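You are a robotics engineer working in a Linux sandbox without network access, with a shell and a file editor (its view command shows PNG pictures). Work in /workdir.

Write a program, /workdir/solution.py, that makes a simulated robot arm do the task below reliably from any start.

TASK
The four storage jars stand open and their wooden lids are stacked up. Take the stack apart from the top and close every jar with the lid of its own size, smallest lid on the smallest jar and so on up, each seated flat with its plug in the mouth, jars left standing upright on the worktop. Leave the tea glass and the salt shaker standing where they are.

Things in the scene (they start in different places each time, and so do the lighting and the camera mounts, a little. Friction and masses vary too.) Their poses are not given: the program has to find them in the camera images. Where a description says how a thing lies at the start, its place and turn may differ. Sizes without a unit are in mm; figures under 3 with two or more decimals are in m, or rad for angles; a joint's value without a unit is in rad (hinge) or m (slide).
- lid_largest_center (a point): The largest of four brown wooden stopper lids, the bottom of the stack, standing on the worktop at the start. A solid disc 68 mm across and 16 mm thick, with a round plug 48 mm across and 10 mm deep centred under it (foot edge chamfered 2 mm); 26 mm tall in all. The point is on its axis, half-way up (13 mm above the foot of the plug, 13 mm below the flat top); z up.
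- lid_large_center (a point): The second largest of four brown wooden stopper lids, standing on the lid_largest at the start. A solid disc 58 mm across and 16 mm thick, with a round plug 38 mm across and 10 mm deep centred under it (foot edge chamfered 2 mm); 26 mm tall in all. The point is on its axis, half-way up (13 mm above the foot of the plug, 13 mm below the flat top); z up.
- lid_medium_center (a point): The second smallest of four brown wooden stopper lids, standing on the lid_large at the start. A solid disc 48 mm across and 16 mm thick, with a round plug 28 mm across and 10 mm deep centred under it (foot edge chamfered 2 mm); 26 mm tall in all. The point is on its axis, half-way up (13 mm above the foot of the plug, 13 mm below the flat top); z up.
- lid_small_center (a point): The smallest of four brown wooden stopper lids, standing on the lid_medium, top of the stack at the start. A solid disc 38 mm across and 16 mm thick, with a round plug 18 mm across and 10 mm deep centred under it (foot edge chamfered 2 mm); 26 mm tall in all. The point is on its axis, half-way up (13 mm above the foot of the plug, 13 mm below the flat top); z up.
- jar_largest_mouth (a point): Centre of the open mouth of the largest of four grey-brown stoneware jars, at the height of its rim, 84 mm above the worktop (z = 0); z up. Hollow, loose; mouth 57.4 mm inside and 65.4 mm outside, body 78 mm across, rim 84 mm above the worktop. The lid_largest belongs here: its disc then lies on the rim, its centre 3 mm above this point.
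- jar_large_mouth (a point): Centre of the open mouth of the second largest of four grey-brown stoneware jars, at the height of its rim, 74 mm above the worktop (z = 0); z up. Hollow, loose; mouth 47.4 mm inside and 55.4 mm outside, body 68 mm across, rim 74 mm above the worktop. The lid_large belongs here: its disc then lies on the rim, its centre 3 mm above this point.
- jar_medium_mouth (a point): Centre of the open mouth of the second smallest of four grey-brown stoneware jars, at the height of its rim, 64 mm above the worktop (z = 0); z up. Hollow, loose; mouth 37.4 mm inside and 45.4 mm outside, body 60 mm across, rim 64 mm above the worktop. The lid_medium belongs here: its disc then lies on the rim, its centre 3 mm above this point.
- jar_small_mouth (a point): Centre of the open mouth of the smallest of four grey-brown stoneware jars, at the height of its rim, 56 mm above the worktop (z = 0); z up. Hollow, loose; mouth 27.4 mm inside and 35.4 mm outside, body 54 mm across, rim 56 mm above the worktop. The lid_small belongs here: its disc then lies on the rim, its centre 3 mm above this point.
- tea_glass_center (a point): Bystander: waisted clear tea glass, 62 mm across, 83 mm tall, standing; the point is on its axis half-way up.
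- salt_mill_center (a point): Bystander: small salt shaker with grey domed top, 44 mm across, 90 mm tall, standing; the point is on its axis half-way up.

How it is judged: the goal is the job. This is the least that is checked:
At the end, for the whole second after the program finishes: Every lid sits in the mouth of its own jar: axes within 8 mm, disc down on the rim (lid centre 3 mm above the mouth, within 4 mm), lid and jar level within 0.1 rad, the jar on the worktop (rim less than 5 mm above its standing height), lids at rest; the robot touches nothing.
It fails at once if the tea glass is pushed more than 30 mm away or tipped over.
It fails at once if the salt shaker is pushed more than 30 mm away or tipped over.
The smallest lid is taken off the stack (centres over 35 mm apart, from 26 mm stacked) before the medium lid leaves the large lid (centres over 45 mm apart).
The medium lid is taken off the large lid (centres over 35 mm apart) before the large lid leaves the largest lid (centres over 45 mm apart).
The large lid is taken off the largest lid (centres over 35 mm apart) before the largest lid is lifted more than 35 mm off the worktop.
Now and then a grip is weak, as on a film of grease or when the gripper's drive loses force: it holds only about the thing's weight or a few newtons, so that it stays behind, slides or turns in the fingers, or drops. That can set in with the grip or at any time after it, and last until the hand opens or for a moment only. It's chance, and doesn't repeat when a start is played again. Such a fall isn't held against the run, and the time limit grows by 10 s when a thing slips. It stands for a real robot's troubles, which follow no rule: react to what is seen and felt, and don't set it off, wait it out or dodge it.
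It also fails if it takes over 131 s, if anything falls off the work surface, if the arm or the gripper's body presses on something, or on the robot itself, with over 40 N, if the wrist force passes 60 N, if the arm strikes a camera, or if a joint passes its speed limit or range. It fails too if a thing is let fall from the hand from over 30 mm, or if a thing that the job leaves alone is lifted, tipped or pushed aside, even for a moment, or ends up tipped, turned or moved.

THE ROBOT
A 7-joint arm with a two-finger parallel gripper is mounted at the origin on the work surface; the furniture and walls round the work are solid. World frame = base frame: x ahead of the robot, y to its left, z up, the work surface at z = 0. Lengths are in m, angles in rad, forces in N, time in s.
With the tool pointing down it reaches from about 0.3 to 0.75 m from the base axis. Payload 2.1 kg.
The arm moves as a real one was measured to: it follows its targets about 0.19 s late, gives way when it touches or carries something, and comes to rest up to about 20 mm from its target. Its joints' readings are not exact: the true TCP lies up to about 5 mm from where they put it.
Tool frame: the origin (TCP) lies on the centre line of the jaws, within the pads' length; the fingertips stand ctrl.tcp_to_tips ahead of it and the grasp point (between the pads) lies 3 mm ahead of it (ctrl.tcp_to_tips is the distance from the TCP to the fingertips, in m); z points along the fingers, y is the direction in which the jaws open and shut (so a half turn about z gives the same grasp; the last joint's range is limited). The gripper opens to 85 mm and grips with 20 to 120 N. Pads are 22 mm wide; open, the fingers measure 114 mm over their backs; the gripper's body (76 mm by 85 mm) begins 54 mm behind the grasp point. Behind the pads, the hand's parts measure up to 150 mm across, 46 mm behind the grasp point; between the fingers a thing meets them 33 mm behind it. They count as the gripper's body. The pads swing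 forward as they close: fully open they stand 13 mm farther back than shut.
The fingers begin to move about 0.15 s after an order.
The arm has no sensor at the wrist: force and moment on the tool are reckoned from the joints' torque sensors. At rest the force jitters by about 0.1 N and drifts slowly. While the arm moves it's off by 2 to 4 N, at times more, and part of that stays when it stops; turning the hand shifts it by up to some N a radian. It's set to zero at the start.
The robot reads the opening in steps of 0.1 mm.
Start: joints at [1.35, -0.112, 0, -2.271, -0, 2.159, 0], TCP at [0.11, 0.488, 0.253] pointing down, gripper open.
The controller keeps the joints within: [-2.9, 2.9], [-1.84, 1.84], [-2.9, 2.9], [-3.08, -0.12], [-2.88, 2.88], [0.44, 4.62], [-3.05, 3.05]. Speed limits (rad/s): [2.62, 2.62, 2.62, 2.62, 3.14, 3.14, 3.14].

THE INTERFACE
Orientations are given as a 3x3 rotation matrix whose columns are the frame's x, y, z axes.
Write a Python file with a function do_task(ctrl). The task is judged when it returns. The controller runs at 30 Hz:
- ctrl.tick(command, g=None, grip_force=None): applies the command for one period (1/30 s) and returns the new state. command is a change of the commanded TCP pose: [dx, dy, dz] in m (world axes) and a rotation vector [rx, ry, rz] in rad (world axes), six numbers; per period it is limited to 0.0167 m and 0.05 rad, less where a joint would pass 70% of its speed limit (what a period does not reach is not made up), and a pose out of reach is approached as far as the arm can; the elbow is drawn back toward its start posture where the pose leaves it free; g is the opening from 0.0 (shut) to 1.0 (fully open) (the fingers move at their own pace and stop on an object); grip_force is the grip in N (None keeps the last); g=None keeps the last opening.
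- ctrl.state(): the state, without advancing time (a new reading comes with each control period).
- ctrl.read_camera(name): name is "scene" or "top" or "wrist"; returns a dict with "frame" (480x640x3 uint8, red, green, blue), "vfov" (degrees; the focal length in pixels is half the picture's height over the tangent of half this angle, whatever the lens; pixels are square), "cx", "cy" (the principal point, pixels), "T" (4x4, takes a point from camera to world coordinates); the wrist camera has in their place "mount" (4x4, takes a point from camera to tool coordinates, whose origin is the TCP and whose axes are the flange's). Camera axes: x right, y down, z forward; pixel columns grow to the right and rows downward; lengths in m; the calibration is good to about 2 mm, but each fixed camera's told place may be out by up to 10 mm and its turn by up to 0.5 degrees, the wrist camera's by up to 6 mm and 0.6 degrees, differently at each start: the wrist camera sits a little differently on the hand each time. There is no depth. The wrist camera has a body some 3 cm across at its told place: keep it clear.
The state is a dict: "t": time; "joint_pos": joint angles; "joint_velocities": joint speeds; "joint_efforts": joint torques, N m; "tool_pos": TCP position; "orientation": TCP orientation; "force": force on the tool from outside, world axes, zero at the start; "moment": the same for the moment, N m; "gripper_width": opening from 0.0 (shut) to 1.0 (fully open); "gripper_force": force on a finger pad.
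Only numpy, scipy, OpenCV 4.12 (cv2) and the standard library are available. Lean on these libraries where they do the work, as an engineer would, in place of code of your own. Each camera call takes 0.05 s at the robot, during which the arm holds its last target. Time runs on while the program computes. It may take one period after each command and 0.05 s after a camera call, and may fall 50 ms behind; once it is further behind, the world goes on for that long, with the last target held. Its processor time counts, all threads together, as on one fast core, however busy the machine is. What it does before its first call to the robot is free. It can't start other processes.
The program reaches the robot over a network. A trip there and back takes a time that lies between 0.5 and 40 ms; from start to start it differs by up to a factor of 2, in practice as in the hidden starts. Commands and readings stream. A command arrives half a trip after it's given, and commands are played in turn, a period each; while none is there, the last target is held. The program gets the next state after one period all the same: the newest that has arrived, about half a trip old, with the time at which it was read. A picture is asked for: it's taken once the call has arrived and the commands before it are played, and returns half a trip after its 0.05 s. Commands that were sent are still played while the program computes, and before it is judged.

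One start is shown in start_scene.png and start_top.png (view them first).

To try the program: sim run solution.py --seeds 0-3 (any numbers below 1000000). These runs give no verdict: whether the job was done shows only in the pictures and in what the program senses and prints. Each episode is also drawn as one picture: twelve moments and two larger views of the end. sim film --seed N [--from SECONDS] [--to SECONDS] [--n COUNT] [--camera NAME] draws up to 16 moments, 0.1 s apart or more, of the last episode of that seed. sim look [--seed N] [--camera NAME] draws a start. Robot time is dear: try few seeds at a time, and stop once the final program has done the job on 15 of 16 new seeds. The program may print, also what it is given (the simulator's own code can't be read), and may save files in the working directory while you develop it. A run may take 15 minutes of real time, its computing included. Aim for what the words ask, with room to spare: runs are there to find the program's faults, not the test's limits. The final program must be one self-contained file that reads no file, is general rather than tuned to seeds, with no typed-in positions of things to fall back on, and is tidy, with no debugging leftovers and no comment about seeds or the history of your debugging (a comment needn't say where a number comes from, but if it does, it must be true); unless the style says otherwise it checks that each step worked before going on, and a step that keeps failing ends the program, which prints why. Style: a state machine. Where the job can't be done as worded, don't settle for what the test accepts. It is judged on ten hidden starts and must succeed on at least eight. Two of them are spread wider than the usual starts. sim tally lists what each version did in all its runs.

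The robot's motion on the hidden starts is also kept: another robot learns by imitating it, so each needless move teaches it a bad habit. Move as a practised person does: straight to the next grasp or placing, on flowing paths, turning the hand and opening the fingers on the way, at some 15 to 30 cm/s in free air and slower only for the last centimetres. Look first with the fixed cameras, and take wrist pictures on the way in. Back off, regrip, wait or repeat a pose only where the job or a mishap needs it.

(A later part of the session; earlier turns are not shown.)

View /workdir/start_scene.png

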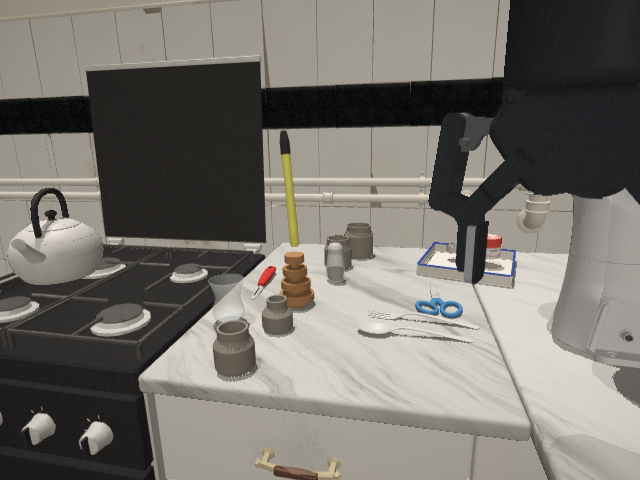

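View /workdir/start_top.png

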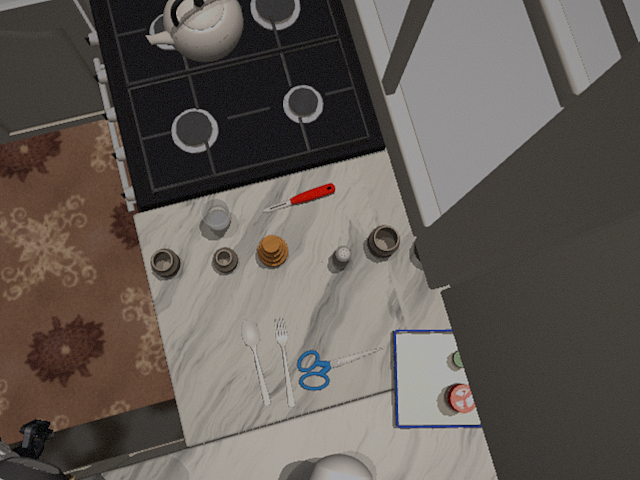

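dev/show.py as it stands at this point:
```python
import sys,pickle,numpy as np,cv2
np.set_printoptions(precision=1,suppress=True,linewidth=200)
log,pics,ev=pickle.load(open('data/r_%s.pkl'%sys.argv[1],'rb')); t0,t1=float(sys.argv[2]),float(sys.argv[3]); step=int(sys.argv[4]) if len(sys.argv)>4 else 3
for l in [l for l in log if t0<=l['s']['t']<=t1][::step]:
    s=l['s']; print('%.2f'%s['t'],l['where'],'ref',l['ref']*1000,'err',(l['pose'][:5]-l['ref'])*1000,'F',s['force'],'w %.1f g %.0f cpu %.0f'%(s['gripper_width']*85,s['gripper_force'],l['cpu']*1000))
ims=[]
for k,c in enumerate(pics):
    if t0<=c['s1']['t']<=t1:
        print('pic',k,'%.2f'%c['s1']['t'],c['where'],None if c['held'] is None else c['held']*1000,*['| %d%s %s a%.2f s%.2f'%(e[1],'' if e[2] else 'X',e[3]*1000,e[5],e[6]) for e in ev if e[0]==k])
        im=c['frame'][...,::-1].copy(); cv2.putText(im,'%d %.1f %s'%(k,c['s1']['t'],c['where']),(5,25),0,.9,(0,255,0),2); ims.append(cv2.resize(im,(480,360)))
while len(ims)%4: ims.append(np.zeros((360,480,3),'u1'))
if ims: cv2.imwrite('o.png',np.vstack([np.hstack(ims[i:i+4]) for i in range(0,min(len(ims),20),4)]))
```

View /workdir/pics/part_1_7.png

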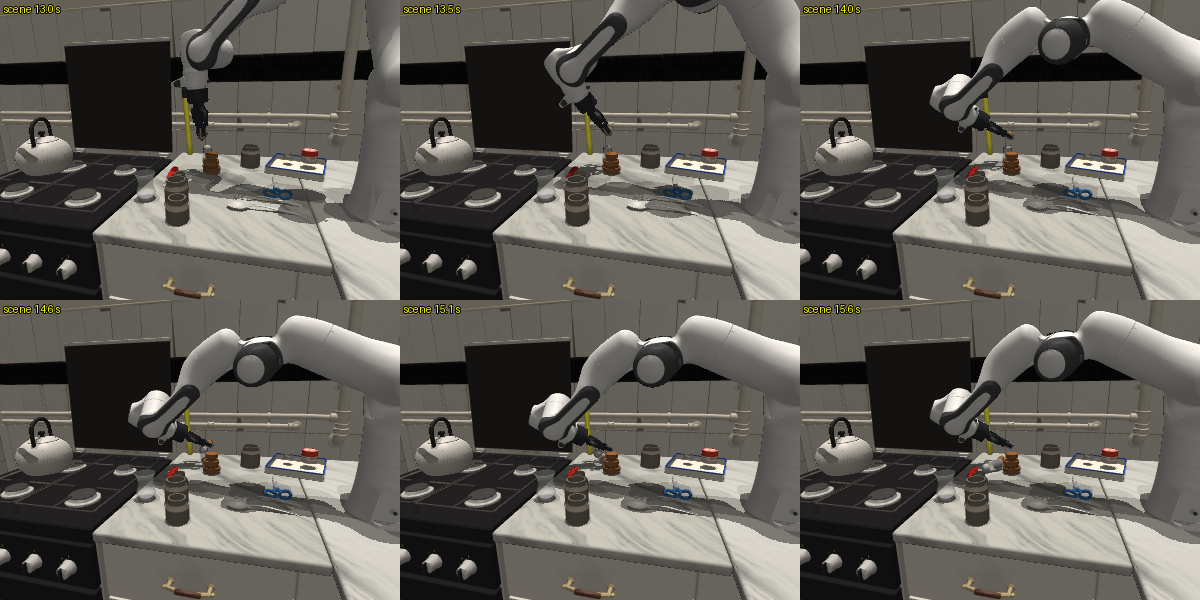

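```bash
cd /workdir && sed -n 826,908p solution.py; echo ......; sed -n 1200,1320p solution.py
```

```bash
cd /workdir && cat out.txt; ls -t data/r_* | head -20; sim look --seed 7 --camera top
```

```text
        self.follow(smooth)
        if np.linalg.norm(self.push() - self.forces[0]) > 30:
            raise GiveUp("the arm has run into something")

    def follow(self, smooth):
        """Bring the ideal arm up to the time of the newest reading."""
        now = self.state["t"]
        span = min(now - self.sent[-1][0], 1.0)
        self.sent.append((now, smooth))
        times = np.array([t for t, _ in self.sent]) + self.DELAY - PERIOD / 2
        count = int(span / 0.008) + 1
        dt = span / count
        for t in now - dt * np.arange(count)[::-1]:
            target = self.sent[max(np.searchsorted(times, t) - 1, 0)][1]
            self.ideal_rate += dt * self.OMEGA * (self.OMEGA * (target - self.ideal) - 2 * self.DAMPING * self.ideal_rate)
            self.ideal += dt * self.ideal_rate

    def gap_to(self, goal, actual=False):
        """Travel left to the goal, turning included and height left out."""
        return float(np.linalg.norm((goal - (self.pose[:5] if actual else self.ref)) * (1, 1, 0, TURN_ARM, TURN_ARM)))

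    def toward(self, goal, z, climb=CLIMB, pace=1.0, ease=7.0):
        """One period toward the goal's place and turn, and toward height z."""
        gap, rise = self.gap_to(goal), z - self.ref[2]
        speed = pace * min(SPEED, np.sqrt(1.4 * ACCEL * gap), 8 * gap)
        wanted = (goal - self.ref) * speed / (gap + 1e-9)
        wanted[2] = np.sign(rise) * min(climb, np.sqrt(1.6 * ACCEL * abs(rise)), ease * abs(rise))
        self.step(wanted)

    def arc(self, goal, hover_z, travel_z):
        """One period of a hop: up to travel height, across, and down a funnel to hover over the goal."""
        gap = self.gap_to(goal)
        travel_z = max(travel_z, hover_z)
        z = hover_z + (travel_z - hover_z) * np.clip((gap - 0.003) / 0.022, 0, 1)
        if gap > 0.025:
            z = np.clip(self.ref[2], travel_z, travel_z + 0.3 * (gap - 0.025))
        elif gap < 0.012:
            z = min(z, max(self.ref[2], hover_z))
        below = z - self.ref[2]
        self.toward(goal, z, pace=float(np.clip((0.026 - below) / 0.012, 0, 1)), ease=7.0 if below > 0 else 5.0)

    def push(self):
        """Force on the tool, the last few readings averaged."""
        return np.mean(list(self.forces)[-3:], 0)


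# ================================================================== the job
class Job:
    """The state machine; each state is a method that returns the next one.

    survey -> reach -> grasp -> carry -> seat -> reach (next lid) ... -> withdraw
    A lost lid leads to recover -> reach; one that can't be seated as it is held, to set_down -> recover.
    """

    def __init__(self, ctrl):
        self.ctrl = ctrl
        self.map = self.arm = None
        self.lid = 0                  # the lid in work
        self.held = None              # foot of the held lid's axis, in tool axes
        self.gripped = None           # the same as it was when the fingers closed
        self.gone = False             # the last picture showed no lid between the fingers
        self.to_check = None          # a lid just seated that hasn't been looked at yet
        self.stance = np.zeros(2)     # yaw and lean at the next stop
        self.level = 0.0              # the lean at which the lid, once gripped, is level
        self.resolve = 0.0            # what a change of stance must gain, growing during a hop
        self.spare = np.inf           # the hand's clearance at the planned grasp
        self.chores = deque()         # computing left over from a picture, done a piece a period
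        self.failures = Counter()

    def run(self):
        state = self.survey
        while state is not None:
            state = state()

    def note(self, text):
        print("%5.1f s  %s" % (self.arm.state["t"], text))

    def failed(self, why):
        """Count a mishap, and give up if it keeps happening."""
        why = "%s lid: %s" % (NAMES[self.lid], why)
        self.failures[why] += 1
        self.note(why)
        if self.failures[why] >= TRIES:
......

    def grasp(self):
        arm, world, i = self.arm, self.map, self.lid
        if world.fallen == i and self.spare < -0.004:
            raise GiveUp("the %s lid has fallen where the hand can't get at it" % NAMES[i])
        goal = self.pick_goal(world.place(Map.LID + i))
        baseline = np.mean(arm.forces, 0)[2]
        for _ in range(75):
            arm.toward(goal, goal[2], climb=1.4 * CREEP, ease=8.0)
            if arm.pose[2] < goal[2] + 0.006:
                break
            if arm.push()[2] - baseline > 8 or arm.pose[2] - arm.ideal[2] > 0.012:
                self.failed("the fingers met something on the way down")
                return self.recover
        arm.opening, widths = 0.0, deque(maxlen=3)
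        for _ in range(45):
            arm.toward(goal, goal[2], climb=CREEP)
            widths.append(arm.width)
            if arm.width < 2 * LID_R[i] + 0.002 and (np.ptp(widths) < 0.0004 or arm.width < 2 * LID_R[i] - 0.005):
                break
        self.gone = False
        if self.lost_grip():
            self.failed("the fingers didn't close on it")
            return self.recover
        self.held = self.gripped = (world.place(Map.LID + i) - arm.pose[:3]) @ arm.frame * (1, 0, 1)
        world.take_off(i)
        return self.carry if abs(self.level) < 0.5 else self.set_down

    def carry(self):
        def watch():
            return self.dropped if self.lost_grip() else None

        return self.travel(self.lid, self.place_goal, self.plan_place, lambda: PLUG_H + 0.008, 0.002, watch) or self.seat

    def seat(self):
        """Down into the mouth; stopping a plug's depth too high means the plug has met the rim."""
        goal = self.place_goal(self.map.place(self.lid))
        height = self.lower(goal)
        DEBUG("seat: height %.1f off %.1f held %s gripped %s" % (1000 * height, 1000 * distance(self.arm.pose, goal), (self.held * 1000).round(1), (self.gripped * 1000).round(1)))
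        if self.lost_grip():
            return self.dropped
        if height > 0.006:
            self.map.loosen(self.lid, 0.004)
            return self.lift_off if self.failed("its plug caught on the rim") % 2 else self.set_down
        self.let_go()
        self.to_check = self.lid
        return self.next_lid()

    def lift_off(self):
        """Far enough up for a fresh look at the jar."""
        self.rise(self.arm.ref.copy(), self.arm.pose[2] + 0.025)
        return self.carry

    def rise(self, over, z):
        for _ in range(60):
            self.arm.toward(over, z)
            if self.arm.pose[2] > z - 0.006 and self.arm.gap_to(over, actual=True) < 0.015:
                break

    def set_down(self):
        """Stand the lid on the worktop for a fresh grip."""
        arm, goal = self.arm, self.plan_set_down()
        self.stance = goal[3:]
        for _ in range(300):
            arm.arc(goal, goal[2] + 0.015, self.map.x[Map.TABLE] + CLEAR_Z + self.hang())
            if self.lost_grip():
                return self.dropped
            if arm.gap_to(goal, actual=True) < 0.008 and arm.ref[2] < goal[2] + 0.025:
                break
        else:
            raise GiveUp("the hand can't get to a free spot for the %s lid" % NAMES[self.lid])
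        self.lower(goal)
        self.let_go()
        self.failed("it had to be set down for a new grip")
        return self.recover

    def dropped(self):
        self.failed("it slipped from the fingers")
        return self.recover

    def recover(self):
        """Draw back a little and find the lid again."""
        arm, world, i = self.arm, self.map, self.lid
        over = arm.ref.copy()
        fell_at = arm.pose[:2] + 0.15 * arm.ideal_rate[:2]
        over[:2] += 0.1 * arm.velocity[:2]
        self.held, self.gone, arm.opening = None, False, self.opening_for(PICK_SPARE)
        world.lose(i, fell_at)
        self.rise(over, min(arm.pose[2] + 0.04, 0.19))
        self.look()
        if not world.known[Map.LID + i]:
            world.spot_fallen(self.ctrl.read_camera("top"))
        elif world.axis[2] > 0.99:
            foot = world.place(Map.LID + i)
            seat = self.seat_foot(world.place(i))
            if world.known[i] and distance(foot, seat) < 0.007 and abs(foot[2] - seat[2]) < 0.004:
                self.note("%s jar closed" % NAMES[i])
                world.take_off(i)
                return self.next_lid()
        DEBUG("found %s %s axis %s" % (world.known[4+i], (1000*world.place(4+i)).round(), world.axis.round(2)))
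        return self.reach

    def withdraw(self):
        arm = self.arm
        here = arm.ref.copy()
        for _ in range(90):
            arm.toward(here, here[2] + 0.05)
            retry = self.check_seat() if self.to_check is not None and arm.pose[2] > here[2] + 0.03 else None
            if retry is not None:
                return retry
            if self.to_check is None and arm.ref[2] > here[2] + 0.048:
                return None
        raise GiveUp("the hand doesn't rise from the last jar")


def do_task(ctrl):
    try:
        Job(ctrl).run()
    except GiveUp as why:
        print("Stopping:", why)
```

```text
seed 7: ran (16.57 s, 0.11 s of it while the program computed)
  peaks : {'wrist_N': 29.47, 'joint_speed': 0.59}
  printed:
      6.1 s  small lid: it slipped from the fingers
             found True [539.  58.  23.] axis [ 0. -0. -1.]
             set down (np.float64(0.7204722273289743), array([ 0.58539128, -0.17483236,  0.03041691,  0.8       , -1.1       ]))
     14.7 s  small lid: it had to be set down for a new grip
    Stopping: the arm has run into something
    cal [0.8, -1.5, 1.7, 3.0, -3.7, -0.4, 1.2, -0.4, -36.2, -52.3, 2.6] wall [435, 625, 534, 149, 264]
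    key 29108
seed 8: ran (11.51 s, 0.09 s of it while the program computed)
  peaks : {'wrist_N': 4.48, 'joint_speed': 0.53}
  printed:
      6.3 s  small lid: it slipped from the fingers
             found True [512.  93.  22.] axis [ 0. -0. -1.]
    Stopping: the small lid has fallen where the hand can't get at it
    cal [-0.7, -2.3, 1.8, -2.5, -4.4, -0.7, 0.5, -1.9, -40.6, -54.2, 1.0] wall [619, 488, 181, 385, 190]
    key 26823
2 run
data/r_29108.pkl
data/r_26823.pkl
data/r_29533.pkl
data/r_29958.pkl
data/r_26819.pkl
data/r_28054.pkl
data/r_29593.pkl
data/r_29377.pkl
data/r_29076.pkl
picture: /workdir/pics/look_44.png
```

View /workdir/pics/look_44.png

```bash
cd /workdir && python3 dev/show.py 29108 0 15 1000 | cut -c1-200; ls dev data | head -120
```

View /workdir/o.png

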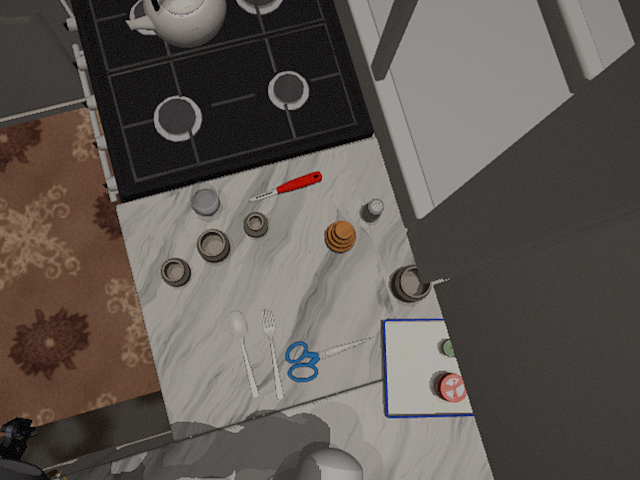

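```text
0.31 reach ref [ 110.   486.8  250.2 1383.1   -6.2] err [-0.6  0.8  0.   1.9 -0. ] F [-0.2  0.2  0.1] w 84.9 g 0 cpu 313
pic 0 0.07 survey None
pic 1 0.15 survey None
pic 2 0.23 survey None
pic 3 2.42 reach None | 7 [ 1.7 -1.1 -2.8] a0.46 s0.95 | 2 [ 2.5 -1.2 -0.3] a0.54 s0.82 | 1 [ 2.7 -0.8  0. ] a0.38 s0.76
pic 4 3.01 reach None | 7 [-0.4 -0.6 -1.1] a0.46 s0.89 | 0 [ 3.2 -0.5 -3.4] a0.42 s0.87
pic 5 3.42 reach None | 7 [-2.   1.2  1.3] a0.62 s0.88 | 3 [-0.2 -2.5 -1. ] a0.46 s0.85
pic 6 3.73 reach None | 7 [-0.2  0.3  1.3] a0.62 s0.88 | 4 [ 0.3  0.5 -1.3] a0.54 s0.90 | 3 [0.2 1.1 2.2] a0.38 s0.82
pic 7 5.71 carry [-1.  -0.  32.6] | 7 [ 0.2 -3.7 -0.4] a0.58 s0.80 | 5 [-0.2 -3.2 -1.4] a0.46 s0.93 | 0 [-1.2 -1.2 -0.6] a0.71 s0.87 | 2 [-2.5 -3.6  2.9] a0.42 s0.86
pic 8 7.03 recover None | 7 [ 0.8 -1.8 -1.2] a0.54 s0.85 | 0 [-0.  -0.  -0.3] a0.92 s0.87 | 2 [-0.5  0.  -0.4] a1.00 s0.88 | 1 [-1.4 -0.9  1.2] a0.42 s0.79
pic 9 8.34 reach None | 0 [0.4 5.5 0.9] a0.88 s0.88 | 2 [0.6 0.7 1.6] a0.79 s0.86
pic 10 9.45 reach None | 2 [-0.7 -0.3  4.2] a0.67 s0.81 | 0 [0.9 1.9 0.2] a0.88 s0.82
data:
P.npy
p0.pkl
p1_0_314473.pkl
p1_1_314473.pkl
p1_2_314473.pkl
p2_00_11919.pkl
p2_01_13731.pkl
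p2_02_14338.pkl
p2_03_14122.pkl
p2_04_11898.pkl
p2_05_13495.pkl
p2_06_13017.pkl
p2_07_12077.pkl
p2_08_12616.pkl
p2_09_12278.pkl
p2_10_11928.pkl
p3_00_14122.pkl
p3_01_12646.pkl
p4.pkl
r_26819.pkl
r_26823.pkl
r_28054.pkl
r_29076.pkl
r_29108.pkl
r_29377.pkl
r_29533.pkl
r_29593.pkl
r_29958.pkl

dev:
a1.py
a2.py
a3.py
fit.py
g.py
go.sh
grip.py
id.py
p0.py
p1.py
p2.py
p3.py
p4.py
q.py
run.py
show.py
sur.py
t1.py
t2.py
t3.py
t4.py
t5.py
t6.py
t7.py
t8.py
t9.py
tune.py
vis.py
wrap.py
```

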